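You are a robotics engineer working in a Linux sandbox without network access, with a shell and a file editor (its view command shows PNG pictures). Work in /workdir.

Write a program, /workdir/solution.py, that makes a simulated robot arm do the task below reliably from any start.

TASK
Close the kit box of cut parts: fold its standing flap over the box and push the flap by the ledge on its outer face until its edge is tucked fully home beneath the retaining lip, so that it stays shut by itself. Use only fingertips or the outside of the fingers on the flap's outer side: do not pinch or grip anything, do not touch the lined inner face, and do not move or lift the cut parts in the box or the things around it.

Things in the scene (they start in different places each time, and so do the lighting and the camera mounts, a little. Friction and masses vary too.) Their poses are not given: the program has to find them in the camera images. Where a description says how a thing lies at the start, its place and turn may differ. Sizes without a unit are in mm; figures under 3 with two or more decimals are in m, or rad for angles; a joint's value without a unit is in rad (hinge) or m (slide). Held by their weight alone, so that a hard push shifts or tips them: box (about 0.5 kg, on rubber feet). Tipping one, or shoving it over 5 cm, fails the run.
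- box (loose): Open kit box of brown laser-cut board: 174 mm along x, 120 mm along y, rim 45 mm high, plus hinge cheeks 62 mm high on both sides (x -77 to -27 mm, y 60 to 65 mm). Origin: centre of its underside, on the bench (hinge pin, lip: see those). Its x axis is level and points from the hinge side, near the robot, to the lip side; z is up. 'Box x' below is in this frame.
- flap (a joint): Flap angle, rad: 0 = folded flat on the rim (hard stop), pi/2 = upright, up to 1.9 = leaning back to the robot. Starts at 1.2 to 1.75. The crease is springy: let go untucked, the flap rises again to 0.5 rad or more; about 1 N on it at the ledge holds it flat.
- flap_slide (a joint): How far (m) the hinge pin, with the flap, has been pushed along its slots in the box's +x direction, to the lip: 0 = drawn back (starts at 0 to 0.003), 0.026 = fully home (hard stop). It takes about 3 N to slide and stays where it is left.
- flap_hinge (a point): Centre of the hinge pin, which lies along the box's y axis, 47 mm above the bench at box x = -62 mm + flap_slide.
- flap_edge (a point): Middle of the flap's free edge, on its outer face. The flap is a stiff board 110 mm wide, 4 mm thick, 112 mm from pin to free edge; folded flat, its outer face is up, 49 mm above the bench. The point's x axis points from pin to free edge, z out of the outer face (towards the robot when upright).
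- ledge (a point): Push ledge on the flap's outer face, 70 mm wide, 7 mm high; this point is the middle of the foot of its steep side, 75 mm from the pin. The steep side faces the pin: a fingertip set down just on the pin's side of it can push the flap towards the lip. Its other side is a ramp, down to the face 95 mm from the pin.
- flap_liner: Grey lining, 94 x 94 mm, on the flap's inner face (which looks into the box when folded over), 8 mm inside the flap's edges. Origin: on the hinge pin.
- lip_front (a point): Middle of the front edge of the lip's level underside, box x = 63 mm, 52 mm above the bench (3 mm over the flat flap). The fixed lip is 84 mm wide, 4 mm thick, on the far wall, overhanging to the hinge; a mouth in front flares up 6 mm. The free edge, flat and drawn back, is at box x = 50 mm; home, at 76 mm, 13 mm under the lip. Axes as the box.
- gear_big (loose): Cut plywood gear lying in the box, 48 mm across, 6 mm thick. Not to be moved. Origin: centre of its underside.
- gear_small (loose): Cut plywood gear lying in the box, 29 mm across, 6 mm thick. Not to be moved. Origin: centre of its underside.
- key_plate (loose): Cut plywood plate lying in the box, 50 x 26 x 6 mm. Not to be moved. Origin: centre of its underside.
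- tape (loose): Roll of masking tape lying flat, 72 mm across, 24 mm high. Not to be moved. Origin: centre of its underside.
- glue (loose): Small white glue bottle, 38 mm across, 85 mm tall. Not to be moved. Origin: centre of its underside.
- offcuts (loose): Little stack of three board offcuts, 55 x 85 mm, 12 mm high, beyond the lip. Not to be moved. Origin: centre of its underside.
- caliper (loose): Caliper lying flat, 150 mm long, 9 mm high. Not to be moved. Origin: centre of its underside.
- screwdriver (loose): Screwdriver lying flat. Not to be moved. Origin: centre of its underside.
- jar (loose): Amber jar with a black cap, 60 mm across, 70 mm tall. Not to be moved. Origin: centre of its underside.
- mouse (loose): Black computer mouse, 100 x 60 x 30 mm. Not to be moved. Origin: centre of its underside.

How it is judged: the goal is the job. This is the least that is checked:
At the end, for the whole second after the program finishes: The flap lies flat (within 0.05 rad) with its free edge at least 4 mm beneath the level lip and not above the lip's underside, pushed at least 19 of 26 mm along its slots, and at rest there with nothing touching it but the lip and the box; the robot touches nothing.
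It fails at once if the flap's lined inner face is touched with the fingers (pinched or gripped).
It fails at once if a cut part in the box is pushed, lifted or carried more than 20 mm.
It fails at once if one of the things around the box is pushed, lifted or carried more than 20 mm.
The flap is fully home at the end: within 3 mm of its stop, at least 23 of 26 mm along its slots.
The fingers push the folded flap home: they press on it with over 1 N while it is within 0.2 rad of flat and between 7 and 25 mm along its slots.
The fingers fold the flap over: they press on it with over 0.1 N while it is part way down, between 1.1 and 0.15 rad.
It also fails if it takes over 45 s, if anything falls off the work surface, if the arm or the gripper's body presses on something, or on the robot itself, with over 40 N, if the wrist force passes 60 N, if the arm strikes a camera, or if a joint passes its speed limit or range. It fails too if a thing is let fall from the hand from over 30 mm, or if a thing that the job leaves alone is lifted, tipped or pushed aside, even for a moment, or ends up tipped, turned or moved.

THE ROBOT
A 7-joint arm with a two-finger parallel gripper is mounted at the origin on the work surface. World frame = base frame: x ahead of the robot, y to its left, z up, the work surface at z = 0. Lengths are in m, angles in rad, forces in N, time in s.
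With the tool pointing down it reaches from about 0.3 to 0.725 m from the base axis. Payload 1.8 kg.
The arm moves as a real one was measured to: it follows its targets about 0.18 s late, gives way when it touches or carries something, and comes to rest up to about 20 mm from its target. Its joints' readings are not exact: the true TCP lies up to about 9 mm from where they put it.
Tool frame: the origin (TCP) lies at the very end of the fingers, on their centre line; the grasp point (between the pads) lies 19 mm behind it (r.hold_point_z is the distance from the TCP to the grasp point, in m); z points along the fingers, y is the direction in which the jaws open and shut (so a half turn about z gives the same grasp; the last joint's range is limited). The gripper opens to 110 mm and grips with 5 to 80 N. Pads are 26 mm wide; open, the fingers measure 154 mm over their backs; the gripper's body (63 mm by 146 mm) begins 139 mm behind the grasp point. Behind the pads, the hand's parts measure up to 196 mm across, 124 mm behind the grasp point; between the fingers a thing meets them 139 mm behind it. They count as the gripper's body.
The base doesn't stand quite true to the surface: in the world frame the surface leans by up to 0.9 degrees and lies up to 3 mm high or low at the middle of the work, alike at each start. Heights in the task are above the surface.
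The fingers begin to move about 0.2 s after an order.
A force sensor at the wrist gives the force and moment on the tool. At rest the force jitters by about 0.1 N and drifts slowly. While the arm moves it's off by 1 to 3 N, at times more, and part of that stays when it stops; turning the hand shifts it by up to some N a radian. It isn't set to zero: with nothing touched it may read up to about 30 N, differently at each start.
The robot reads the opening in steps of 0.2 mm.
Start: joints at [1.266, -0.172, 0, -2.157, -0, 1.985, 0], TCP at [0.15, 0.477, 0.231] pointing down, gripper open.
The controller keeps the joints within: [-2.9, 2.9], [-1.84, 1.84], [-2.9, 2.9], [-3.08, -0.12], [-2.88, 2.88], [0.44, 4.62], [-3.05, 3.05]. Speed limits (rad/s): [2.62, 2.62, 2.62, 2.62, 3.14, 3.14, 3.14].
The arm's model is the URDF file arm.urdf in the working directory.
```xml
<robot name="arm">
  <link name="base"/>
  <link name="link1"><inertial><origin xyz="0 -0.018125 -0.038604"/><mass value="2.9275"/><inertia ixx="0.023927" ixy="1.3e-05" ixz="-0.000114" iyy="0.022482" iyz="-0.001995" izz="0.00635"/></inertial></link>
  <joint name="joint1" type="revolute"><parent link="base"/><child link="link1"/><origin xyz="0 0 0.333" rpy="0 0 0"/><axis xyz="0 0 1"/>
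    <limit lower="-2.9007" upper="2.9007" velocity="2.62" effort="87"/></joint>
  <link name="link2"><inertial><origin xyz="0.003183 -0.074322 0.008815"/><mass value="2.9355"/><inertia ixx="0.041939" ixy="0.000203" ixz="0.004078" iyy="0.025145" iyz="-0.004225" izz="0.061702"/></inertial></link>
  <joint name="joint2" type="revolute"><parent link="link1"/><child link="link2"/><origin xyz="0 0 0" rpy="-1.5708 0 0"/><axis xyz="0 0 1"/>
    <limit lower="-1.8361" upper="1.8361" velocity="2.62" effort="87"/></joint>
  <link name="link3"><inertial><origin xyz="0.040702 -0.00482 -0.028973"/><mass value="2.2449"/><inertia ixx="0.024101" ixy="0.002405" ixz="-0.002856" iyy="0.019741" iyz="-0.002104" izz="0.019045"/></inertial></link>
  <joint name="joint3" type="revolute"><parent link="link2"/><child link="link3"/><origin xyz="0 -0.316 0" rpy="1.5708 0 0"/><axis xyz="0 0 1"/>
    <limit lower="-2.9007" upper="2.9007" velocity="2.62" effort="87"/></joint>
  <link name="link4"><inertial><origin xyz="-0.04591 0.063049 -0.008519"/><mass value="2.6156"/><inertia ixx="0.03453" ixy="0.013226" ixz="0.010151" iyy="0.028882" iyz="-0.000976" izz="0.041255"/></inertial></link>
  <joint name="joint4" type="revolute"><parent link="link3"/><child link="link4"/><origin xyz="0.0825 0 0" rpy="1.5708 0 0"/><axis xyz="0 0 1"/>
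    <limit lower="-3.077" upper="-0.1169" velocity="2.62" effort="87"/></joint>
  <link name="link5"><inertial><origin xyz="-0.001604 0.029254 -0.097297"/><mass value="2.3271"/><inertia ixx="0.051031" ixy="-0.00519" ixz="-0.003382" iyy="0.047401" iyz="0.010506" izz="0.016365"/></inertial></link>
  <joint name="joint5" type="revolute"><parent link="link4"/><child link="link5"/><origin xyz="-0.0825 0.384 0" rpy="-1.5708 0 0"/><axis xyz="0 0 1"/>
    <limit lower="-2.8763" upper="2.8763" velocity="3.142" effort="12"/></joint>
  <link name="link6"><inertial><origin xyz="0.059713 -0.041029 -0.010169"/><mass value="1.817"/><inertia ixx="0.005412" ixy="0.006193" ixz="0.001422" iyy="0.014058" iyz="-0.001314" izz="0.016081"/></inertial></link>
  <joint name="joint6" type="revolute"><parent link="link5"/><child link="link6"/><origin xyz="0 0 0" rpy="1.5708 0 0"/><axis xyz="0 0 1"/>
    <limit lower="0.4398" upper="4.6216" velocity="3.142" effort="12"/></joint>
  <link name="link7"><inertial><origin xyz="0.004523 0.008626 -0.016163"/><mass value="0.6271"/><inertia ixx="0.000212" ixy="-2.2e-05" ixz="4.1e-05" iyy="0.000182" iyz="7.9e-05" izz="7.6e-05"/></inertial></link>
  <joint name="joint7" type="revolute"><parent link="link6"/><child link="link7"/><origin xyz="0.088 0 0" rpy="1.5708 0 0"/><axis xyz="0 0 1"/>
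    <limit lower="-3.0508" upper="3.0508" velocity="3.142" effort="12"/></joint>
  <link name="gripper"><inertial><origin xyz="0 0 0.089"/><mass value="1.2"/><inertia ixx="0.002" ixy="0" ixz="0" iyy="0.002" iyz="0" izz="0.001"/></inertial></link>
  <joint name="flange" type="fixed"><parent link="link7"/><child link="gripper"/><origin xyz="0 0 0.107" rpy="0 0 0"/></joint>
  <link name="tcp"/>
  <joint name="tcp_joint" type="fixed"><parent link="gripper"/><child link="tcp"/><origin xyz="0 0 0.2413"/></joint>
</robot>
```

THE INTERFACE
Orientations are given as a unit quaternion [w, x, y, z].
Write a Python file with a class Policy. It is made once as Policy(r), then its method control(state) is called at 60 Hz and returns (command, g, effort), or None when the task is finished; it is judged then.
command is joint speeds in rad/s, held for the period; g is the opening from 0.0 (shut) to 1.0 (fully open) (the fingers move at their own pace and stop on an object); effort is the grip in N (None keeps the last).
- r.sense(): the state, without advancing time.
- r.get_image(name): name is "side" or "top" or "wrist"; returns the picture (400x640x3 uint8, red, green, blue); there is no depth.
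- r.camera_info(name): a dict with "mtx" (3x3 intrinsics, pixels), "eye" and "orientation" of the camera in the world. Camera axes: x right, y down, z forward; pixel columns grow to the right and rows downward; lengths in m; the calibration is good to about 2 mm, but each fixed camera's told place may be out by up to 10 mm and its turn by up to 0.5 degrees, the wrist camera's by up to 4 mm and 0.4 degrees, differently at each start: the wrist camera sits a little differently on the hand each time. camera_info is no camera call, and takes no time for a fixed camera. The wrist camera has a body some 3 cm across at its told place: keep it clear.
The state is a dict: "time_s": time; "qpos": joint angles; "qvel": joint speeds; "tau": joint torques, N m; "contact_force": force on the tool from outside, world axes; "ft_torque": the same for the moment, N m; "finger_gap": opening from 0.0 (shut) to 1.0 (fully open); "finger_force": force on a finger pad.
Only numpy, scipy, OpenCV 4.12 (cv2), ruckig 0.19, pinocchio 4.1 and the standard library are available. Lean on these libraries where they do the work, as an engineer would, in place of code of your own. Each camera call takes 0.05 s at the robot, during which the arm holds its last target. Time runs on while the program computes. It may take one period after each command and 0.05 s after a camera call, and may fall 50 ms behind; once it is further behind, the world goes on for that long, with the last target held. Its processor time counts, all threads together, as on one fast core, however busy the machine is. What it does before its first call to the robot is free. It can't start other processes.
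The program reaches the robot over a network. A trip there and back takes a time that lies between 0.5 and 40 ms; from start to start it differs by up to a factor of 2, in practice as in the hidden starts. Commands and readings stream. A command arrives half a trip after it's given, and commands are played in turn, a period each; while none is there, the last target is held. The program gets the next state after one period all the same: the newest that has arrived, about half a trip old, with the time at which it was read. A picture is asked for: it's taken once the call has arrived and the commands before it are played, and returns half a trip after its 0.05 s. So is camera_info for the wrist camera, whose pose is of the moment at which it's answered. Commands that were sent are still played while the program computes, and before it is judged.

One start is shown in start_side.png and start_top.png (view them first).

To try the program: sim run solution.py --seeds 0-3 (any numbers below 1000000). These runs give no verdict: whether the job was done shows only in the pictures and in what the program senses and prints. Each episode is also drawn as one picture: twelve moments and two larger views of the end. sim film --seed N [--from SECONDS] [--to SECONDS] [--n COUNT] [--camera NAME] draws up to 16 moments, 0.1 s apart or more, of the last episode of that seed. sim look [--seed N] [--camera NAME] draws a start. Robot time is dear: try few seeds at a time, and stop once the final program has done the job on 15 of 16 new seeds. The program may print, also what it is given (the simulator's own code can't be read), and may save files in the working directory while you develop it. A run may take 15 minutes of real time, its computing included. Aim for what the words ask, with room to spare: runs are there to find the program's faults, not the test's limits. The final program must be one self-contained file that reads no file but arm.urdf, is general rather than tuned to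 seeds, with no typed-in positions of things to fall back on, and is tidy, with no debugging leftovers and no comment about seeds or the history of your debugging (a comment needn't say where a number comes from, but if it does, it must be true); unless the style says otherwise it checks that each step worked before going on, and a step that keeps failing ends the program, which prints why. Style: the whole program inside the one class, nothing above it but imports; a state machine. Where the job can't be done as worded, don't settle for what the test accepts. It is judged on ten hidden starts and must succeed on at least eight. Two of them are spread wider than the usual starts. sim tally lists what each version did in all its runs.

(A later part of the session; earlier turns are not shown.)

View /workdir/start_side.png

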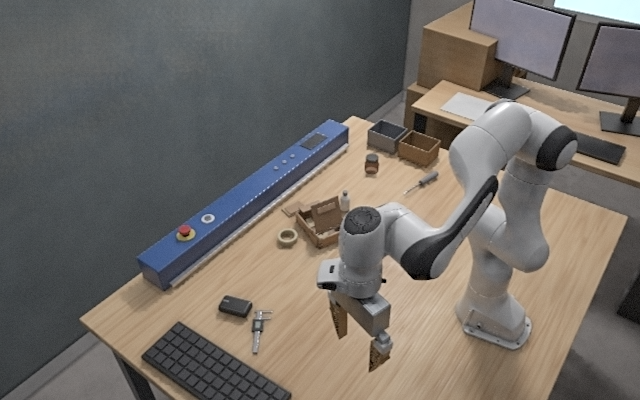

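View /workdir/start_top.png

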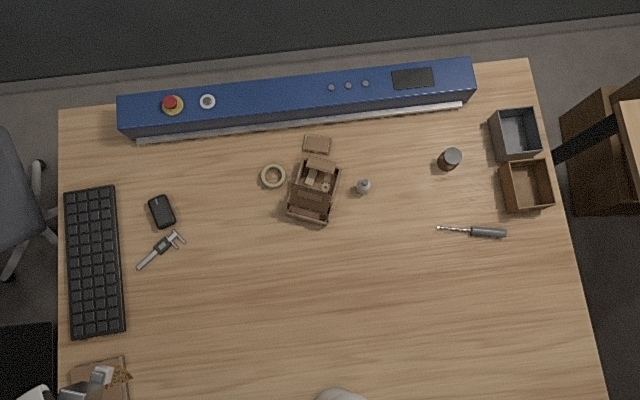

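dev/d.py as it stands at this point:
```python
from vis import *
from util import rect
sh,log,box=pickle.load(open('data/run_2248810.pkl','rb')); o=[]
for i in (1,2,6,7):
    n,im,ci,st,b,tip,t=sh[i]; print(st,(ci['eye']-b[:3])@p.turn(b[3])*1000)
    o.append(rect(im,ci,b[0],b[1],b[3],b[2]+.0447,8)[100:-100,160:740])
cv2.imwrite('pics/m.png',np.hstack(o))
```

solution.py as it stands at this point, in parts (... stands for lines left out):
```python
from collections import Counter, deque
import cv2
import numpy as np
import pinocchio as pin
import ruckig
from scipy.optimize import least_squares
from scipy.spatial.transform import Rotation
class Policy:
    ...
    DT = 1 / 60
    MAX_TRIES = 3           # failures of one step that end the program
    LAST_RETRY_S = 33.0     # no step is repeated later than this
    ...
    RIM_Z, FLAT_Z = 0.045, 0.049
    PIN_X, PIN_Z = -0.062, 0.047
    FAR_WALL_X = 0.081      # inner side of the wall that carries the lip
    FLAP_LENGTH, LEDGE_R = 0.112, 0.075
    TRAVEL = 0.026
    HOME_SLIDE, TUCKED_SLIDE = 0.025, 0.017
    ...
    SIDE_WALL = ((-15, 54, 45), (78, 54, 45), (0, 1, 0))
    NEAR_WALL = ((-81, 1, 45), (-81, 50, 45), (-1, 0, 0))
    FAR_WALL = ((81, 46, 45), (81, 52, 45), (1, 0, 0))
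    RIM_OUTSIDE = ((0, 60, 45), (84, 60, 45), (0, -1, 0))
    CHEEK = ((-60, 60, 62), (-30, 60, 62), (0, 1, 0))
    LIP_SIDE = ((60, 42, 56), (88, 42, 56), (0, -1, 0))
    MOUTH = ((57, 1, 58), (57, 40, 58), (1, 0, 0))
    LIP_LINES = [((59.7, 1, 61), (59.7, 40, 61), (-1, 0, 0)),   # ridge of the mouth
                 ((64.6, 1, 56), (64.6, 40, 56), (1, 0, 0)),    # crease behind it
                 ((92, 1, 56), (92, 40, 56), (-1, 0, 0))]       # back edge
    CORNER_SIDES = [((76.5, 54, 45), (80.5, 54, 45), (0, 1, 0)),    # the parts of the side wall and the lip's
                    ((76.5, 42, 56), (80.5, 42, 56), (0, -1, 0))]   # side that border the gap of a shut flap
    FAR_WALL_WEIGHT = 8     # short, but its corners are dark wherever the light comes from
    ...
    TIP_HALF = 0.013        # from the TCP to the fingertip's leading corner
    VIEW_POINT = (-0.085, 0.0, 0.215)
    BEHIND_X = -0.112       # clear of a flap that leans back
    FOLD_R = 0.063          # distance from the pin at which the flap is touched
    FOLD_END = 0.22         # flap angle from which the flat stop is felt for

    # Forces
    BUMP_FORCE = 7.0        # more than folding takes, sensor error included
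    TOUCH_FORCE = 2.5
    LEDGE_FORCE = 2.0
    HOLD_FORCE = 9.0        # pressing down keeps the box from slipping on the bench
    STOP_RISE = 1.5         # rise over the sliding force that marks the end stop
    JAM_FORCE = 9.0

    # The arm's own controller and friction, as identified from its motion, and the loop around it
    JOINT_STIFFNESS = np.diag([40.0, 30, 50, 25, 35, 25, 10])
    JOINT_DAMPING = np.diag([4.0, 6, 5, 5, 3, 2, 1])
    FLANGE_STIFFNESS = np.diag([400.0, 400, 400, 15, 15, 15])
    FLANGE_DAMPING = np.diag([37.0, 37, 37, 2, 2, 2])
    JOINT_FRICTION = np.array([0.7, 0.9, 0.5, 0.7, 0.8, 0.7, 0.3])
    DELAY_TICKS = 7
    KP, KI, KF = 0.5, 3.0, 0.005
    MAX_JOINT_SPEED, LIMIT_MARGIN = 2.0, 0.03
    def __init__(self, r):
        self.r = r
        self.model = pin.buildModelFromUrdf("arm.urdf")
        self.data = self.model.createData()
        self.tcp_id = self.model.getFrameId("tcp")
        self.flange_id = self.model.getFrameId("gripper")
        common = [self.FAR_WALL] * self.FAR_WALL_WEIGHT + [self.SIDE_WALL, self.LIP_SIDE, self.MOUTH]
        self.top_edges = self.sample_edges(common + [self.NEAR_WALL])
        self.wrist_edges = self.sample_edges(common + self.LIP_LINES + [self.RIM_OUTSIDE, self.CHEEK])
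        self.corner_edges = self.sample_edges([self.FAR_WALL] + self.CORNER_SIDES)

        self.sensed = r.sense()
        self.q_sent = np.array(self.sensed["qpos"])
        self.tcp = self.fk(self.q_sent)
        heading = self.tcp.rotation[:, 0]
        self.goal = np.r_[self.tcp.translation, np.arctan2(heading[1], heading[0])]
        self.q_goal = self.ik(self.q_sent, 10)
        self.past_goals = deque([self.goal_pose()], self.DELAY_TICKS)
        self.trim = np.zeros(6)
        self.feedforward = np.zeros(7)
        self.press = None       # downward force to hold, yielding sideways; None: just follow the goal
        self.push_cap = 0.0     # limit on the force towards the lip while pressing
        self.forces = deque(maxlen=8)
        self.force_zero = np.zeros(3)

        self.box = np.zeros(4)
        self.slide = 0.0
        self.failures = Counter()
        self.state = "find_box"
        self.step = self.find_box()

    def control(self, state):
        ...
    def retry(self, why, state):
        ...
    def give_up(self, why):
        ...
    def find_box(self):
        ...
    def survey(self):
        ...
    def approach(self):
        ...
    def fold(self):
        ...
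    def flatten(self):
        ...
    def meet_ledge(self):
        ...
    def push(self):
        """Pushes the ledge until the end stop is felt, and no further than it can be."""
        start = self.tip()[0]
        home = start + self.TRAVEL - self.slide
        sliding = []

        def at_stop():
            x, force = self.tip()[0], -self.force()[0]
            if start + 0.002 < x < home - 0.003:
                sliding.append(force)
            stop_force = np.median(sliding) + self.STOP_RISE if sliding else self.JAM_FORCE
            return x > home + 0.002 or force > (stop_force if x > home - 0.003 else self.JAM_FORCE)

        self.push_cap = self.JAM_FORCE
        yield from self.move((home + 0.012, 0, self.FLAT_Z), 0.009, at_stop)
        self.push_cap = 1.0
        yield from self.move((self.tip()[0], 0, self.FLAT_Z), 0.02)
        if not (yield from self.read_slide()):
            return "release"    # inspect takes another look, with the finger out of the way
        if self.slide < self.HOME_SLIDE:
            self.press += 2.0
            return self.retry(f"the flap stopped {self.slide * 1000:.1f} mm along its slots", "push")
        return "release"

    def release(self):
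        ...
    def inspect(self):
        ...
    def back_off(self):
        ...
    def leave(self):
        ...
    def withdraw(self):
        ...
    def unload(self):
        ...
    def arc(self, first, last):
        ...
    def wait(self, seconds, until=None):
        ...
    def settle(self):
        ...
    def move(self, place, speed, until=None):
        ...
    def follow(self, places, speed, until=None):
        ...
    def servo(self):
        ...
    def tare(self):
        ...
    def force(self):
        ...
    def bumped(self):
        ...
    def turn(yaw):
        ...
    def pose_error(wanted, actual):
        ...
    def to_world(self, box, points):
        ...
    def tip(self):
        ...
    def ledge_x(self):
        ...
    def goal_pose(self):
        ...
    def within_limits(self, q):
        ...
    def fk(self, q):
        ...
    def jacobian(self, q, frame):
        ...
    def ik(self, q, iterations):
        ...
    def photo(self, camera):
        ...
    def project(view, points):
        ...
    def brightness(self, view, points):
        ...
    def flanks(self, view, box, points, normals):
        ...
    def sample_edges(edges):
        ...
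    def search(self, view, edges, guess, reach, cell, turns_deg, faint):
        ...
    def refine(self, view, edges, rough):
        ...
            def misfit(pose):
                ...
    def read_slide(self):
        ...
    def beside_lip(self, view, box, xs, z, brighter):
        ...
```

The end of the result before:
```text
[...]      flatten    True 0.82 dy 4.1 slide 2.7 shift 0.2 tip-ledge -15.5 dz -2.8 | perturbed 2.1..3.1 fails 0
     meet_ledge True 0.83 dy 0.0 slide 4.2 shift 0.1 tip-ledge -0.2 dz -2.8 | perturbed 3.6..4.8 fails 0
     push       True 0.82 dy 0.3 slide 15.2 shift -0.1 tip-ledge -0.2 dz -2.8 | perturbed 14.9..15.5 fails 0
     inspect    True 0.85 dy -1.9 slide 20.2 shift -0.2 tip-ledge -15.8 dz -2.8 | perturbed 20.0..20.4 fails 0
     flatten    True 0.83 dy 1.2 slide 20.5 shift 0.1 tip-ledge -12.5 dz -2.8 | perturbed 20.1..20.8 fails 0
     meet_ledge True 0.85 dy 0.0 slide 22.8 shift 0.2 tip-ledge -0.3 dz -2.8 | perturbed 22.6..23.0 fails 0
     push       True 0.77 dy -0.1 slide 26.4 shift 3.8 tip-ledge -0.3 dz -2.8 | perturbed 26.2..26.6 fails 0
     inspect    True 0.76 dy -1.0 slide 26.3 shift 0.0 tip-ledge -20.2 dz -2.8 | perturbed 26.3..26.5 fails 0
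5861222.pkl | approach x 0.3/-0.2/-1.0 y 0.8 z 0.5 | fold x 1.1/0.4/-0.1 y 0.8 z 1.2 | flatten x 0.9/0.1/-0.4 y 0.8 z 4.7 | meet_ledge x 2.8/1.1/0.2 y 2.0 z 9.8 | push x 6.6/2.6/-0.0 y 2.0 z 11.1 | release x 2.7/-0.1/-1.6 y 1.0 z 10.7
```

```bash
cd /workdir; python3 - <<'E'
s=open('solution.py').read()
def rep(a,b):
    global s
    assert s.count(a)==1,a
    s=s.replace(a,b)
rep('''        sliding = []

''','''        rise = self.STOP_RISE * (1 + self.failures["push"])

''')
rep('''                sliding.append(force)
            stop_force = np.median(sliding) + self.STOP_RISE if sliding else self.JAM_FORCE
            return x > home + 0.002 or force > (stop_force if x > home - 0.003 else self.JAM_FORCE)
''','''                self.slide_forces.append(force)
            limit = np.median(self.slide_forces) + rise if x > home - 0.003 else self.JAM_FORCE
            return force > limit or x > home + 0.002
''')
rep('''        self.failures = Counter()
''','''        self.slide_forces = [self.SLIDE_FORCE]
        self.failures = Counter()
''')
rep('''    HOLD_FORCE =''','''    SLIDE_FORCE = 3.0       # until it has been felt
    HOLD_FORCE =''')
open('solution.py','w').write(s)
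E
cat solution.py; awk 'length>120' solution.py
```

View /workdir/pics/film_24_9.png

```text
from collections import Counter, deque

import cv2
import numpy as np
import pinocchio as pin
import ruckig
from scipy.optimize import least_squares
from scipy.spatial.transform import Rotation


class Policy:
    """Closes the kit box with the tip of the shut, downward-pointing fingers.

    find_box -> survey -> approach -> fold -> flatten -> meet_ledge -> push -> release -> inspect

    Each state is a generator that yields once per control period and returns the next state's name.
    Places are those of the fingertip's leading corner in the box frame, in m; forces are in N.
    A box pose is (x, y, z, yaw) in the world.
    """

    DT = 1 / 60
    MAX_TRIES = 3           # failures of one step that end the program
    LAST_RETRY_S = 33.0     # no step is repeated later than this

    # Box and flap
    RIM_Z, FLAT_Z = 0.045, 0.049
    PIN_X, PIN_Z = -0.062, 0.047
    FAR_WALL_X = 0.081      # inner side of the wall that carries the lip
    FLAP_LENGTH, LEDGE_R = 0.112, 0.075
    TRAVEL = 0.026
    HOME_SLIDE, TUCKED_SLIDE = 0.025, 0.017

    # Edges of the box seen from above, on its +y half: (start, end, direction to the brighter side), in mm
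    SIDE_WALL = ((-15, 54, 45), (78, 54, 45), (0, 1, 0))
    NEAR_WALL = ((-81, 1, 45), (-81, 50, 45), (-1, 0, 0))
    FAR_WALL = ((81, 46, 45), (81, 52, 45), (1, 0, 0))
    RIM_OUTSIDE = ((0, 60, 45), (84, 60, 45), (0, -1, 0))
    CHEEK = ((-60, 60, 62), (-30, 60, 62), (0, 1, 0))
    LIP_SIDE = ((60, 42, 56), (88, 42, 56), (0, -1, 0))
    MOUTH = ((57, 1, 58), (57, 40, 58), (1, 0, 0))
    LIP_LINES = [((59.7, 1, 61), (59.7, 40, 61), (-1, 0, 0)),   # ridge of the mouth
                 ((64.6, 1, 56), (64.6, 40, 56), (1, 0, 0)),    # crease behind it
                 ((92, 1, 56), (92, 40, 56), (-1, 0, 0))]       # back edge
    CORNER_SIDES = [((76.5, 54, 45), (80.5, 54, 45), (0, 1, 0)),    # the parts of the side wall and the lip's
                    ((76.5, 42, 56), (80.5, 42, 56), (0, -1, 0))]   # side that border the gap of a shut flap
    FAR_WALL_WEIGHT = 8     # short, but its corners are dark wherever the light comes from

    # The fingertip's way
    TIP_HALF = 0.013        # from the TCP to the fingertip's leading corner
    VIEW_POINT = (-0.085, 0.0, 0.215)
    BEHIND_X = -0.112       # clear of a flap that leans back
    FOLD_R = 0.063          # distance from the pin at which the flap is touched
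    FOLD_END = 0.22         # flap angle from which the flat stop is felt for

    # Forces
    BUMP_FORCE = 7.0        # more than folding takes, sensor error included
    TOUCH_FORCE = 2.5
    LEDGE_FORCE = 2.0
    SLIDE_FORCE = 3.0       # until it has been felt
    HOLD_FORCE = 9.0        # pressing down keeps the box from slipping on the bench
    STOP_RISE = 1.5         # rise over the sliding force that marks the end stop
    JAM_FORCE = 9.0

    # The arm's own controller and friction, as identified from its motion, and the loop around it
    JOINT_STIFFNESS = np.diag([40.0, 30, 50, 25, 35, 25, 10])
    JOINT_DAMPING = np.diag([4.0, 6, 5, 5, 3, 2, 1])
    FLANGE_STIFFNESS = np.diag([400.0, 400, 400, 15, 15, 15])
    FLANGE_DAMPING = np.diag([37.0, 37, 37, 2, 2, 2])
    JOINT_FRICTION = np.array([0.7, 0.9, 0.5, 0.7, 0.8, 0.7, 0.3])
    DELAY_TICKS = 7
    KP, KI, KF = 0.5, 3.0, 0.005
    MAX_JOINT_SPEED, LIMIT_MARGIN = 2.0, 0.03

    def __init__(self, r):
        self.r = r
        self.model = pin.buildModelFromUrdf("arm.urdf")
        self.data = self.model.createData()
        self.tcp_id = self.model.getFrameId("tcp")
        self.flange_id = self.model.getFrameId("gripper")
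        common = [self.FAR_WALL] * self.FAR_WALL_WEIGHT + [self.SIDE_WALL, self.LIP_SIDE, self.MOUTH]
        self.top_edges = self.sample_edges(common + [self.NEAR_WALL])
        self.wrist_edges = self.sample_edges(common + self.LIP_LINES + [self.RIM_OUTSIDE, self.CHEEK])
        self.corner_edges = self.sample_edges([self.FAR_WALL] + self.CORNER_SIDES)

        self.sensed = r.sense()
        self.q_sent = np.array(self.sensed["qpos"])
        self.tcp = self.fk(self.q_sent)
        heading = self.tcp.rotation[:, 0]
        self.goal = np.r_[self.tcp.translation, np.arctan2(heading[1], heading[0])]
        self.q_goal = self.ik(self.q_sent, 10)
        self.past_goals = deque([self.goal_pose()], self.DELAY_TICKS)
        self.trim = np.zeros(6)
        self.feedforward = np.zeros(7)
        self.press = None       # downward force to hold, yielding sideways; None: just follow the goal
        self.push_cap = 0.0     # limit on the force towards the lip while pressing
        self.forces = deque(maxlen=8)
        self.force_zero = np.zeros(3)

        self.box = np.zeros(4)
        self.slide = 0.0
        self.slide_forces = [self.SLIDE_FORCE]
        self.failures = Counter()
        self.state = "find_box"
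        self.step = self.find_box()

    def control(self, state):
        self.sensed = state
        self.tcp = self.fk(np.array(state["qpos"]))
        self.forces.append(state["contact_force"])
        while self.state != "done":
            try:
                next(self.step)
                return self.servo(), 0.0, 20.0
            except StopIteration as finished:
                self.state = finished.value
                if self.state != "done":
                    self.step = getattr(self, self.state)()
        return None

    def retry(self, why, state):
        """The state in which to try again, or the way out if this step keeps failing."""
        self.failures[self.state] += 1
        if self.failures[self.state] >= self.MAX_TRIES or self.sensed["time_s"] > self.LAST_RETRY_S:
            return self.give_up(why)
        print(f"{self.state}: {why}; trying again")
        return state

    def give_up(self, why):
        print(f"Giving up in {self.state}: {why}")
        return "done" if self.state in ("find_box", "survey") else "leave"

    # ------------------------------------------------------------------ states

    def find_box(self):
        """Searches the arm's reach for the box in the top camera's picture."""
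        yield
        self.box, score = self.search(self.photo("top"), self.top_edges, np.array([0.55, 0, 0, 0]),
                                      reach=(0.25, 0.42), cell=0.0025, turns_deg=range(-75, 76, 3), faint=0.1)
        if score < 0.4:
            return self.retry(f"no box in the top picture (match {score:.2f})", "find_box")
        return "survey"

    def survey(self):
        """Measures the box's pose with the wrist camera, which shares the fingers' position error."""
        yield from self.move(self.VIEW_POINT, 0.45)
        yield from self.settle()
        view = self.photo("wrist")
        rough, _ = self.search(view, self.wrist_edges, self.box,
                               reach=(0.055, 0.055), cell=0.001, turns_deg=range(-10, 11), faint=0.04)
        self.box, share = self.refine(view, self.wrist_edges, rough)
        if share < 0.45:
            return self.retry(f"only {share:.0%} of the box's edges fit the wrist picture", "survey")
        return "approach"

    def approach(self):
        """Lowers the fingertip behind the standing flap."""
        yield from self.move((self.BEHIND_X, 0, 0.195), 0.12)
        yield from self.tare()
        start = (self.BEHIND_X, 0, self.PIN_Z + self.FOLD_R)
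        if (yield from self.move(start, 0.09, self.bumped)):
            return self.retry("bumped into something behind the flap", "back_off")
        yield from self.tare()
        if np.linalg.norm(self.tip() - start) > 0.01:
            return self.retry("the fingertip did not get behind the flap", "back_off")
        return "fold"

    def fold(self):
        """Follows an arc round the pin, so that the flap turns without being slid."""
        if (yield from self.follow(self.arc(np.pi / 2, self.FOLD_END), 0.05, self.bumped)):
            return self.retry("the flap resists folding", "back_off")
        return "flatten"

    def flatten(self):
        """Feels for the flat stop, then eases off so that the finger only just holds the flap down."""
        yield from self.tare()
        x = self.PIN_X + self.slide + self.FOLD_R
        touched = yield from self.move((x, 0, self.FLAT_Z - 0.016), 0.012,
                                       lambda: self.force()[2] > self.TOUCH_FORCE)
        error = self.tip()[2] - self.FLAT_Z
        if not touched or abs(error) > 0.012:
            return self.retry("no flat stop felt at the rim's height", "back_off")
        self.box[2] += error
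        yield from self.move((x, 0, self.FLAT_Z + 0.001), 0.02)
        yield from self.read_slide()    # if the picture is unclear, the next steps go by touch alone
        if self.tip()[0] > self.ledge_x() + 0.003:
            return self.retry("the fingertip came down on the ledge", "back_off")
        return "meet_ledge"

    def meet_ledge(self):
        """Glides up to the ledge, too lightly to drag the flap along."""
        ledge, rest = self.ledge_x(), self.force()[0]
        yield from self.move((ledge + 0.006, 0, self.FLAT_Z + 0.001), 0.01,
                             lambda: self.tip()[0] > ledge - 0.005 and rest - self.force()[0] > self.LEDGE_FORCE)
        self.press, self.push_cap = self.HOLD_FORCE, self.LEDGE_FORCE
        if not (yield from self.wait(2.0, lambda: self.force()[2] > 0.7 * self.press)):
            return self.retry("the flap gives way under the finger", "back_off")
        if not (yield from self.read_slide()):
            self.slide += self.tip()[0] - self.ledge_x()
        return "push"

    def push(self):
        """Pushes the ledge until the end stop is felt, and no further than it can be."""
        start = self.tip()[0]
        home = start + self.TRAVEL - self.slide
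        rise = self.STOP_RISE * (1 + self.failures["push"])

        def at_stop():
            x, force = self.tip()[0], -self.force()[0]
            if start + 0.002 < x < home - 0.003:
                self.slide_forces.append(force)
            limit = np.median(self.slide_forces) + rise if x > home - 0.003 else self.JAM_FORCE
            return force > limit or x > home + 0.002

        self.push_cap = self.JAM_FORCE
        yield from self.move((home + 0.012, 0, self.FLAT_Z), 0.009, at_stop)
        self.push_cap = 1.0
        yield from self.move((self.tip()[0], 0, self.FLAT_Z), 0.02)
        if not (yield from self.read_slide()):
            return "release"    # inspect takes another look, with the finger out of the way
        if self.slide < self.HOME_SLIDE:
            self.press += 2.0
            return self.retry(f"the flap stopped {self.slide * 1000:.1f} mm along its slots", "push")
        return "release"

    def release(self):
        """Lifts the finger off the flap and to where the camera sees its edge."""
        yield from self.unload()
        x = self.tip()[0] - 0.004
        yield from self.move((x, 0, self.FLAT_Z + 0.018), 0.03)
        yield from self.move((x - 0.01, 0, self.FLAT_Z + 0.04), 0.06)
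        return "inspect"

    def inspect(self):
        """Checks that the flap stays home by itself."""
        if not (yield from self.read_slide()):
            return self.retry("the flap's edge is not to be seen beneath the lip", "inspect")
        if self.slide < self.TUCKED_SLIDE:
            return self.give_up("the flap did not stay beneath the lip")
        if self.slide < self.HOME_SLIDE:
            yield from self.move((self.PIN_X + self.slide + self.FOLD_R, 0, self.FLAT_Z + 0.014), 0.06)
            return self.retry(f"the flap rests {self.slide * 1000:.1f} mm along its slots", "flatten")
        print(f"Box closed: the flap rests {self.slide * 1000:.1f} mm along its slots")
        return "done"

    def back_off(self):
        yield from self.withdraw()
        return "approach"

    def leave(self):
        yield from self.withdraw()
        return "done"

    # ------------------------------------------------------------------ motion

    def withdraw(self):
        """Lets the flap rise gently along the folding arc, then lifts the hand clear."""
        if self.press is not None:
            yield from self.unload()
        x, _, z = self.tip()
        angle = np.arctan2(z - self.PIN_Z, x - self.PIN_X - self.slide)
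        if angle < np.pi / 2:
            way = self.arc(max(angle, self.FOLD_END), np.pi / 2) + [(self.BEHIND_X, 0, self.PIN_Z + self.FOLD_R)]
            yield from self.follow(way, 0.08)
        yield from self.move((self.BEHIND_X, 0, 0.195), 0.12)

    def unload(self):
        """Takes the load off the flap, so that the arm does not spring when it lifts."""
        self.press, self.push_cap = 0.0, 0.0
        yield from self.wait(2.0, lambda: self.force()[2] < 1.0)
        self.press = None

    def arc(self, first, last):
        """Fingertip places on the flap's outer face between two flap angles."""
        face = self.FLAT_Z - self.PIN_Z
        return [(self.PIN_X + self.slide + self.FOLD_R * np.cos(a) - face * np.sin(a), 0,
                 self.PIN_Z + self.FOLD_R * np.sin(a) + face * np.cos(a)) for a in np.linspace(first, last, 40)]

    def wait(self, seconds, until=None):
        """Holds the goal; returns whether `until` came true in time."""
        for _ in range(round(seconds / self.DT)):
            if until and until():
                return True
            yield
        return False

    def settle(self):
        yield from self.wait(0.3)
        yield from self.wait(1.0, lambda: np.abs(self.sensed["qvel"]).max() < 0.012)

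    def move(self, place, speed, until=None):
        return self.follow([place], speed, until)

    def follow(self, places, speed, until=None):
        """Leads the goal through the places, facing the lip; returns whether `until` cut the move short."""
        tcp = self.to_world(self.box, np.array(places) - (self.TIP_HALF, 0, 0))
        path = np.vstack([self.goal, np.c_[tcp, np.full(len(tcp), self.box[3])]])
        lengths = np.linalg.norm(np.diff(path, axis=0) * (1, 1, 1, 0.2), axis=1)
        along = np.r_[0, np.cumsum(lengths + 1e-9)]
        limits, profile = ruckig.InputParameter(1), ruckig.Trajectory(1)
        limits.target_position = [along[-1]]
        limits.max_velocity, limits.max_acceleration, limits.max_jerk = [speed], [min(3 * speed, 0.7)], [2.0]
        ruckig.Ruckig(1).calculate(limits, profile)
        for t in np.arange(self.DT, profile.duration + self.DT, self.DT):
            if until and until():
                return True
            distance = profile.at_time(min(t, profile.duration))[0][0]
            self.goal = np.array([np.interp(distance, along, axis) for axis in path.T])
            yield
        return False

    def servo(self):
        """Joint speeds that keep the soft, sticky arm on the goal, or on the forces asked for."""
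        q = self.ik(self.q_goal, 2)
        speed, self.q_goal = (q - self.q_goal) / self.DT, q

        flange = self.jacobian(q, self.flange_id)
        stiffness = self.JOINT_STIFFNESS + flange.T @ self.FLANGE_STIFFNESS @ flange
        damping = self.JOINT_DAMPING + flange.T @ self.FLANGE_DAMPING @ flange
        drag = damping @ speed + self.JOINT_FRICTION * np.tanh(speed / 0.005)
        self.feedforward += 0.5 * (np.linalg.solve(stiffness, drag) - self.feedforward)

        axes = np.kron(np.eye(2), self.turn(self.box[3]))   # errors are handled in the box's axes
        error = np.clip(self.pose_error(self.past_goals[0], self.tcp) @ axes, -0.02, 0.02)
        self.past_goals.append(self.goal_pose())
        rate, force = self.KI * error, self.force()
        if self.press is not None:
            error[1:3] = 0.0
            rate[0] = min(rate[0], self.KF * (force[0] + self.push_cap))
            rate[1:3] = self.KF * (force[1:] - (0.0, self.press))
        self.trim = np.clip(self.trim + axes @ rate * self.DT, -0.08, 0.08)
        correction = np.linalg.pinv(self.jacobian(q, self.tcp_id), 0.02) @ (self.trim + self.KP * axes @ error)

        target = self.within_limits(q + self.feedforward + correction)
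        command = np.clip((target - self.q_sent) / self.DT, -self.MAX_JOINT_SPEED, self.MAX_JOINT_SPEED)
        self.q_sent = self.q_sent + command * self.DT
        return command

    # ------------------------------------------------------------------ touch

    def tare(self):
        yield from self.wait(0.5)
        self.force_zero = np.mean(self.forces, axis=0)

    def force(self):
        """Smoothed force on the fingers since the last tare, in the box's axes."""
        return (np.mean(self.forces, axis=0) - self.force_zero) @ self.turn(self.box[3])

    def bumped(self):
        return np.linalg.norm(self.force()) > self.BUMP_FORCE

    # ------------------------------------------------------------------ kinematics

    @staticmethod
    def turn(yaw):
        return pin.rpy.rpyToMatrix(0.0, 0.0, float(yaw))

    @staticmethod
    def pose_error(wanted, actual):
        return np.r_[wanted.translation - actual.translation, pin.log3(wanted.rotation @ actual.rotation.T)]

    def to_world(self, box, points):
        return points @ self.turn(box[3]).T + box[:3]

    def tip(self):
        corner = self.tcp.act(np.array([self.TIP_HALF, 0, 0]))
        return (corner - self.box[:3]) @ self.turn(self.box[3])

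    def ledge_x(self):
        return self.PIN_X + self.slide + self.LEDGE_R

    def goal_pose(self):
        return pin.SE3(pin.rpy.rpyToMatrix(np.pi, 0.0, self.goal[3]), self.goal[:3].copy())

    def within_limits(self, q):
        return np.clip(q, self.model.lowerPositionLimit + self.LIMIT_MARGIN,
                       self.model.upperPositionLimit - self.LIMIT_MARGIN)

    def fk(self, q):
        pin.framesForwardKinematics(self.model, self.data, q)
        return self.data.oMf[self.tcp_id].copy()

    def jacobian(self, q, frame):
        return pin.computeFrameJacobian(self.model, self.data, q, frame, pin.LOCAL_WORLD_ALIGNED)

    def ik(self, q, iterations):
        """Joints for the goal, starting from q; the third joint stays put, which keeps the elbow up."""
        q, used, wanted = q.copy(), [0, 1, 3, 4, 5, 6], self.goal_pose()
        for _ in range(iterations):
            error = self.pose_error(wanted, self.fk(q))
            jac = self.jacobian(q, self.tcp_id)[:, used]
            q[used] += jac.T @ np.linalg.solve(jac @ jac.T + 1e-4 * np.eye(6), error)
        return self.within_limits(q)

    # ------------------------------------------------------------------ vision

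    def photo(self, camera):
        """A grey picture with its calibration."""
        image, info = self.r.get_image(camera), self.r.camera_info(camera)
        return {"grey": cv2.cvtColor(image, cv2.COLOR_RGB2GRAY).astype(np.float32),
                "mtx": np.array(info["mtx"]), "eye": np.array(info["eye"]),
                "axes": Rotation.from_quat(np.roll(info["orientation"], -1)).as_matrix()}

    @staticmethod
    def project(view, points):
        rays = (points - view["eye"]) @ view["axes"] @ view["mtx"].T
        return rays[..., :2] / rays[..., 2:]

    def brightness(self, view, points):
        """Grey levels seen at a 2-D array of world points."""
        pixels = self.project(view, points).astype(np.float32)
        return cv2.remap(view["grey"], pixels, None, cv2.INTER_LINEAR, borderMode=cv2.BORDER_REPLICATE)

    def flanks(self, view, box, points, normals):
        """Grey levels 1 mm ahead of and behind a 2-D array of box-frame points, along their normals."""
        step = 0.001 * np.asarray(normals)
        return [self.brightness(view, self.to_world(box, points + offset)) for offset in (step, -step)]

    @staticmethod
    def sample_edges(edges):
        """Points about 2 mm apart on the edges and their mirror images, in m, and their normals."""
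        points, normals = [], []
        for start, end, normal in edges:
            count = int(np.linalg.norm(np.subtract(end, start)) / 2) + 1
            points.extend(np.linspace(start, end, count) / 1000)
            normals.extend([normal] * count)
        return [np.vstack([half, np.multiply(half, (1.0, -1.0, 1.0))]) for half in (points, normals)]

    def search(self, view, edges, guess, reach, cell, turns_deg, faint):
        """The box pose near the guess whose edges best match a plan view at rim height, and the match (0 to 1).

        Edges count less where the log brightness changes by under `faint` per cell.
        """
        points, normals = edges
        half, height = int(0.115 / cell), guess[2] + self.RIM_Z
        counts = [int(extent / cell) + half for extent in reach]
        xs, ys = (centre + cell * np.arange(-count, count + 1) for centre, count in zip(guess, counts))
        plan = self.brightness(view, np.dstack([*np.meshgrid(xs, ys), np.full((len(ys), len(xs)), height)]))
        plan = cv2.GaussianBlur(np.log(plan + 10), (0, 0), 0.7)
        slope = np.dstack([cv2.Sobel(plan, -1, 1, 0), cv2.Sobel(plan, -1, 0, 1)]) / 8
        slope /= np.sqrt((slope ** 2).sum(axis=2, keepdims=True) + faint ** 2)
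        best, best_score = guess, -1.0
        for yaw in guess[3] + np.radians(turns_deg):
            rays = self.to_world(np.r_[guess[:3], yaw], points) - view["eye"]
            on_plan = view["eye"] + rays * (height - view["eye"][2]) / rays[:, 2:]
            cols, rows = np.rint((on_plan - guess[:3])[:, :2] / cell).astype(int).T + half
            template = np.zeros((2 * half + 1, 2 * half + 1, 2), np.float32)
            np.add.at(template, (rows, cols), (normals @ self.turn(yaw).T)[:, :2] / len(points))
            _, score, _, (col, row) = cv2.minMaxLoc(cv2.matchTemplate(slope, template, cv2.TM_CCORR))
            if score > best_score:
                best, best_score = np.array([xs[col + half], ys[row + half], guess[2], yaw]), score
        return best, best_score

    def refine(self, view, edges, rough):
        """Fits the box pose to the edges next to the model's; returns it and the share of edge points that fit."""
        points, normals = edges
        box = rough
        for span in (0.003, 0.002, 0.002):
            probes = points[:, None] + np.linspace(-span, span, 41)[:, None] * normals[:, None]
            light, dark = self.flanks(view, box, probes, normals[:, None])
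            rise = light - dark
            peak = rise.argmax(axis=1)
            clear = (rise.max(axis=1) > 0.1 * light.mean(axis=1)) & (peak > 0) & (peak < rise.shape[1] - 1)
            found = self.project(view, self.to_world(box, probes[np.arange(len(points)), peak]))
            across = (self.project(view, self.to_world(box, points + 0.001 * normals))
                      - self.project(view, self.to_world(box, points)))
            across /= (across ** 2).sum(axis=1, keepdims=True)

            def misfit(pose):
                """Edge distances in mm, then a weak pull to the rough pose."""
                distances = ((self.project(view, self.to_world(pose, points)) - found) * across).sum(axis=1)
                return np.r_[distances[clear], (pose - rough) * (10, 10, 300, 1)]

            fit = least_squares(misfit, box, loss="soft_l1", f_scale=0.5, x_scale=(1, 1, 1, 10))
            box = fit.x
        return box, (np.abs(fit.fun[:-4]) < 1).sum() / len(points)

    def read_slide(self):
        """Measures the slide, and the box's place anew, from the dark gaps that the flat flap leaves before
        the far wall on both sides of the lip; returns whether the gaps were seen."""
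        yield from self.wait(0.25)
        view = self.photo("wrist")
        box, score = self.search(view, self.corner_edges, self.box,
                                 reach=(0.013, 0.01), cell=0.001, turns_deg=[0], faint=0.12)
        if score < 0.4:
            return False

        xs = self.FAR_WALL_X + np.arange(-0.002, 0.002, 0.0002)
        light, dark = self.beside_lip(view, box, xs, self.RIM_Z, 1)
        box[:3] += (xs[(light - dark).argmax(axis=1)].mean() - self.FAR_WALL_X) * self.turn(box[3])[:, 0]
        board = light.max()

        slides = np.arange(-0.003, self.TRAVEL + 0.003, 0.0002)
        light, dark = self.beside_lip(view, box, self.PIN_X + self.FLAP_LENGTH + slides, self.FLAT_Z, -1)
        drop = (np.minimum(light, board) - dark).mean(axis=0) / board   # a shadow's edge ends on board, not below it
        if drop.max() < 0.15:
            return False
        near = np.abs(slides - slides[drop.argmax()]) < 0.002
        self.slide, self.box = slides[near][(light - dark)[:, near].argmax(axis=1)].mean(), box
        return True

    def beside_lip(self, view, box, xs, z, brighter):
        """Light on the bright and on the dark side of an edge at each x, in strips left and right of the lip.

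        The grey levels are turned into linear light, in which blur does not shift an edge.
        """
        strips = [np.dstack(np.broadcast_arrays(xs[:, None], side * np.linspace(0.048, 0.052, 7), z))
                  for side in (1, -1)]
        levels = np.array([self.flanks(view, box, strip, (brighter, 0, 0)) for strip in strips])
        return levels.mean(axis=3).swapaxes(0, 1) ** 2.2
```

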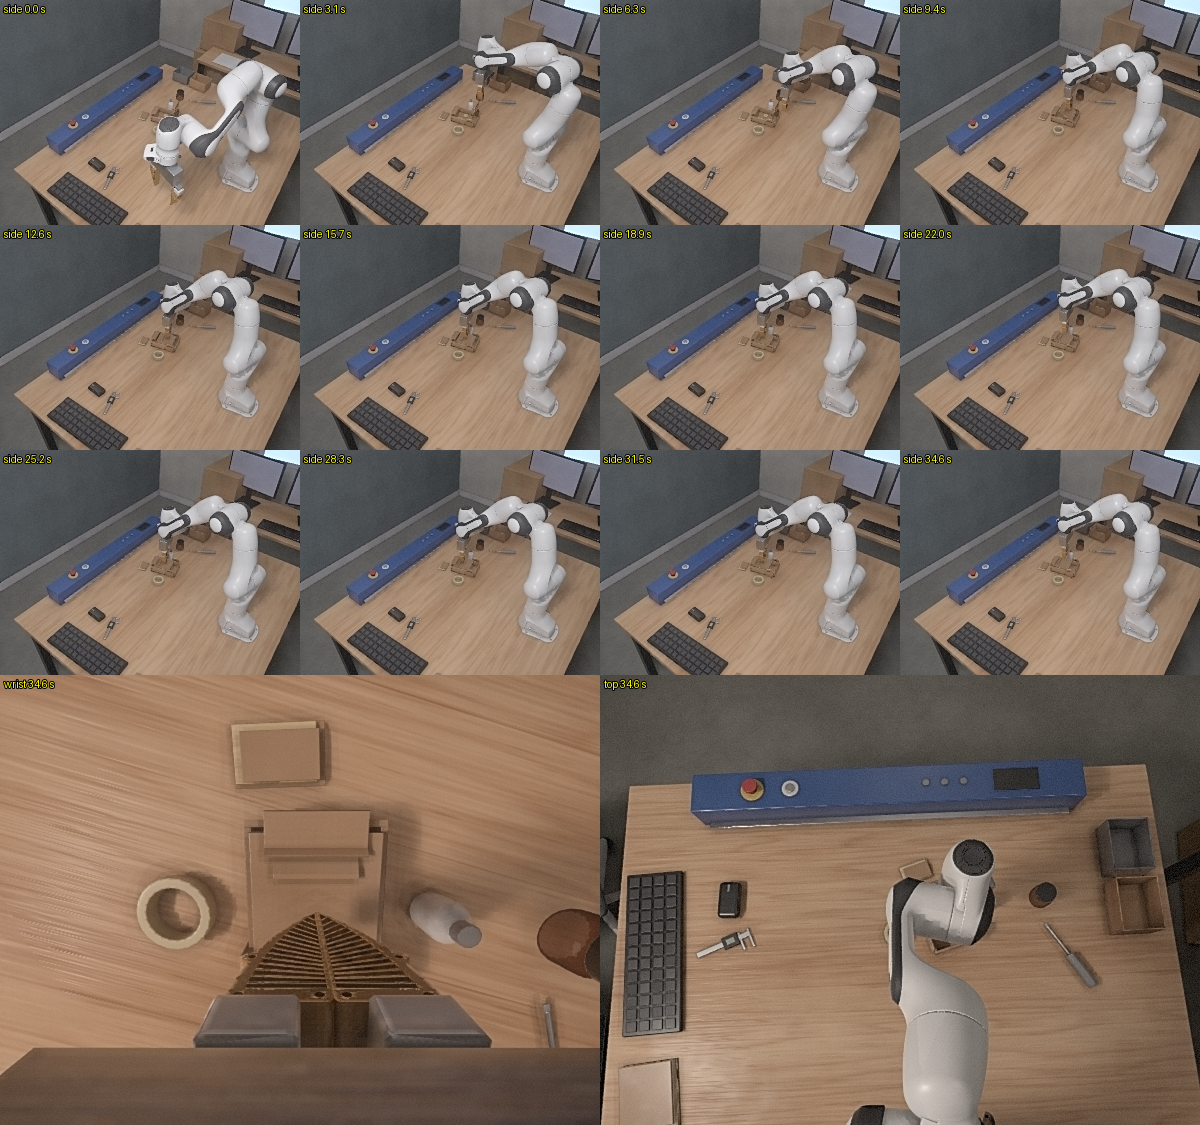

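```bash
cd /workdir; python3 - <<'E'
s=open('solution.py').read()
def rep(a,b,n=1):
    global s
    assert s.count(a)==n,a
    s=s.replace(a,b)
rep("0, 0.195)","0, self.CLEAR_Z)",2)
rep('''    FOLD_R = 0.063 ''','''    CLEAR_Z = 0.195         # clear of a flap that stands upright
    FOLD_R = 0.063 ''')
rep('''    # Box and flap
''','''    # The part of the bench ahead of the arm that is searched for the box: centre, and extent each way
    SEARCH_CENTRE, SEARCH_REACH = (0.55, 0.0), (0.25, 0.42)

    # Box and flap
''')
rep('''self.top_edges, np.array([0.55, 0, 0, 0]),
                                      reach=(0.25, 0.42),''','''self.top_edges, np.r_[self.SEARCH_CENTRE, 0, 0],
                                      reach=self.SEARCH_REACH,''')
rep("    KP, KI, KF = 0.5, 3.0, 0.005\n","    KP, KI = 0.5, 3.0       # gains on the pose error: proportional, and integral in 1/s\n    KF = 0.005              # gain on a force error, in m/s per N\n")
rep("(1, 1, 1, 0.2), axis=1)\n","(1, 1, 1, 0.2), axis=1)    # a radian of yaw counts as 0.2 m\n")
rep("until the end stop is felt, and no further than it can be.","until the end stop is felt, or until the finger is just past where the stop must be.")
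rep("    # The arm's own controller and friction, as identified from its motion, and the loop around it","    # A model of the arm's own controller and friction, and the loop around it")
open('solution.py','w').write(s)
E
awk 'length>120' solution.py; sim run solution.py --seeds 1001-1006 | grep -v -e drawn -e printed
```

```text
seed 1001: ran (24.17 s, 0.49 s of it while the program computed)
  peaks (forces smoothed over 0.04 s; joint_speed as a share of its limit): {'wrist_N': 12.13, 'joint_speed': 0.48}
    Box closed: the flap rests 26.2 mm along its slots
seed 1002: ran (23.5 s, 0.47 s of it while the program computed)
  peaks (forces smoothed over 0.04 s; joint_speed as a share of its limit): {'wrist_N': 12.15, 'joint_speed': 0.39}
    Box closed: the flap rests 26.2 mm along its slots
seed 1003: ran (23.3 s, 0.45 s of it while the program computed)
  peaks (forces smoothed over 0.04 s; joint_speed as a share of its limit): {'wrist_N': 11.61, 'joint_speed': 0.38}
    Box closed: the flap rests 26.5 mm along its slots
seed 1004: ran (23.87 s, 0.48 s of it while the program computed)
  peaks (forces smoothed over 0.04 s; joint_speed as a share of its limit): {'wrist_N': 11.69, 'joint_speed': 0.5}
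    Box closed: the flap rests 26.7 mm along its slots
seed 1005: ran (22.36 s, 0.46 s of it while the program computed)
  peaks (forces smoothed over 0.04 s; joint_speed as a share of its limit): {'wrist_N': 11.43, 'joint_speed': 0.38}
    Box closed: the flap rests 26.4 mm along its slots
seed 1006: ran (22.76 s, 0.46 s of it while the program computed)
  peaks (forces smoothed over 0.04 s; joint_speed as a share of its limit): {'wrist_N': 11.02, 'joint_speed': 0.37}
    Box closed: the flap rests 26.5 mm along its slots
6 run
```

```bash
cd /workdir; sim run solution.py --seeds 1007-1011 | grep -v -e drawn -e printed; sim run solution.py --seeds 1012-1016 | grep -v -e drawn -e printed; sim tally; python3 - <<'E'
import cv2,glob,numpy as np
o=[]
for s in range(1001,1017):
    im=cv2.imread(glob.glob(f'pics/film_*_{s}.png')[0])[675:675+300,130:490]; im=cv2.resize(im,None,fx=1.35,fy=1.35,interpolation=cv2.INTER_CUBIC); cv2.putText(im,str(s),(5,395),0,.7,(0,255,255),2); o.append(im)
cv2.imwrite('pics/m.png',np.vstack([np.hstack(o[i:i+4]) for i in range(0,16,4)]))
E
```

View /workdir/pics/m.png

```text
seed 1007: ran (22.61 s, 0.48 s of it while the program computed)
  peaks (forces smoothed over 0.04 s; joint_speed as a share of its limit): {'wrist_N': 11.72, 'joint_speed': 0.32}
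    Box closed: the flap rests 26.3 mm along its slots
seed 1008: ran (23.52 s, 0.49 s of it while the program computed)
  peaks (forces smoothed over 0.04 s; joint_speed as a share of its limit): {'wrist_N': 11.72, 'joint_speed': 0.38}
    Box closed: the flap rests 26.5 mm along its slots
seed 1009: ran (23.75 s, 0.47 s of it while the program computed)
  peaks (forces smoothed over 0.04 s; joint_speed as a share of its limit): {'wrist_N': 11.61, 'joint_speed': 0.38}
    Box closed: the flap rests 26.4 mm along its slots
seed 1010: ran (23.47 s, 0.48 s of it while the program computed)
  peaks (forces smoothed over 0.04 s; joint_speed as a share of its limit): {'wrist_N': 12.17, 'joint_speed': 0.44}
    Box closed: the flap rests 25.8 mm along its slots
seed 1011: ran (23.72 s, 0.43 s of it while the program computed)
  peaks (forces smoothed over 0.04 s; joint_speed as a share of its limit): {'wrist_N': 11.56, 'joint_speed': 0.43}
    Box closed: the flap rests 26.3 mm along its slots
5 run
seed 1012: ran (23.48 s, 0.45 s of it while the program computed)
  peaks (forces smoothed over 0.04 s; joint_speed as a share of its limit): {'wrist_N': 11.52, 'joint_speed': 0.41}
    Box closed: the flap rests 26.2 mm along its slots
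seed 1013: ran (23.74 s, 0.48 s of it while the program computed)
  peaks (forces smoothed over 0.04 s; joint_speed as a share of its limit): {'wrist_N': 11.35, 'joint_speed': 0.48}
    Box closed: the flap rests 26.1 mm along its slots
seed 1014: ran (23.73 s, 0.46 s of it while the program computed)
  peaks (forces smoothed over 0.04 s; joint_speed as a share of its limit): {'wrist_N': 11.88, 'joint_speed': 0.44}
    Box closed: the flap rests 26.2 mm along its slots
seed 1015: ran (22.62 s, 0.48 s of it while the program computed)
  peaks (forces smoothed over 0.04 s; joint_speed as a share of its limit): {'wrist_N': 12.05, 'joint_speed': 0.28}
    Box closed: the flap rests 26.4 mm along its slots
seed 1016: ran (23.71 s, 0.47 s of it while the program computed)
  peaks (forces smoothed over 0.04 s; joint_speed as a share of its limit): {'wrist_N': 11.73, 'joint_speed': 0.37}
    Box closed: the flap rests 26.4 mm along its slots
5 run
version 1, dev/explore.py: 1 runs, on seeds 0; peak wrist force 2 N, highest fall 0 mm, largest shift of a thing to be left alone 0 mm
version 2, dev/rec.py: 1 runs, on seeds 0; peak wrist force 6 N, highest fall 0 mm, largest shift of a thing to be left alone 6 mm
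version 3, dev/rec.py: 3 runs, on seeds 1-3; peak wrist force 12 N, highest fall 0 mm, largest shift of a thing to be left alone 0 mm
version 4, dev/surv.py: 14 runs, on seeds 4-17; peak wrist force 2 N, highest fall 0 mm, largest shift of a thing to be left alone 0 mm
version 5, dev/rec.py: 4 runs, on seeds 2,6-7,12; peak wrist force 12 N, highest fall 0 mm, largest shift of a thing to be left alone 0 mm
version 6, dev/fault.py: 1 runs, on seeds 9; peak wrist force 13 N, highest fall 0 mm, largest shift of a thing to be left alone 4 mm
version 7, solution.py as it stands: 16 runs, on seeds 1001-1016; peak wrist force 12 N, highest fall 0 mm, largest shift of a thing to be left alone 0 mm
```

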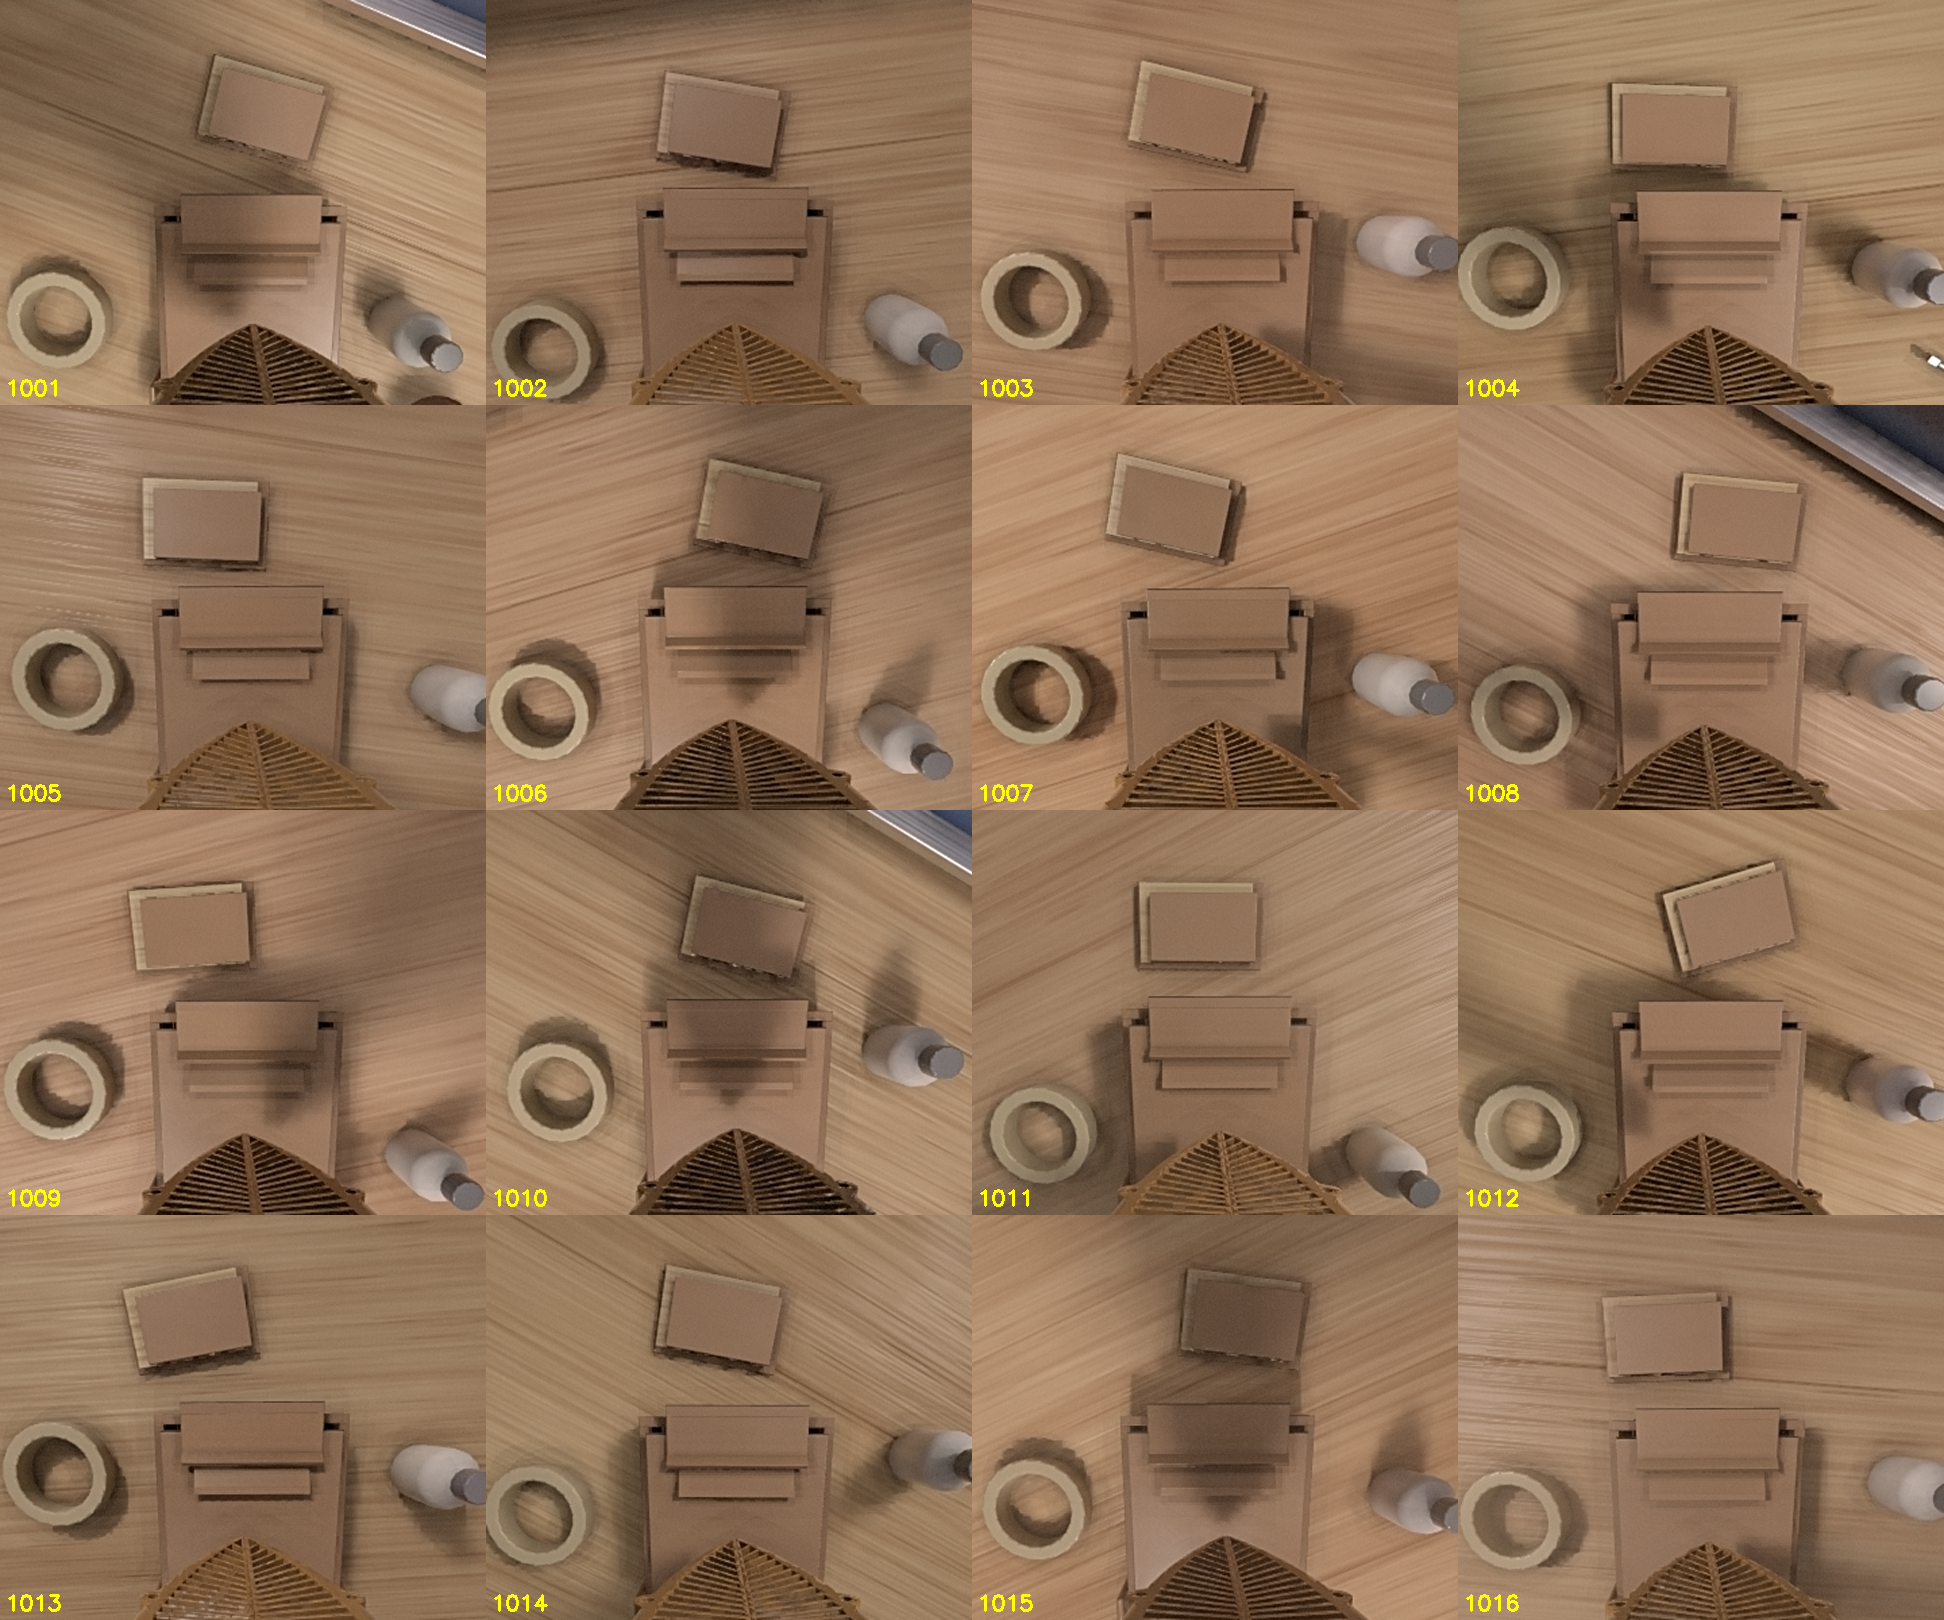

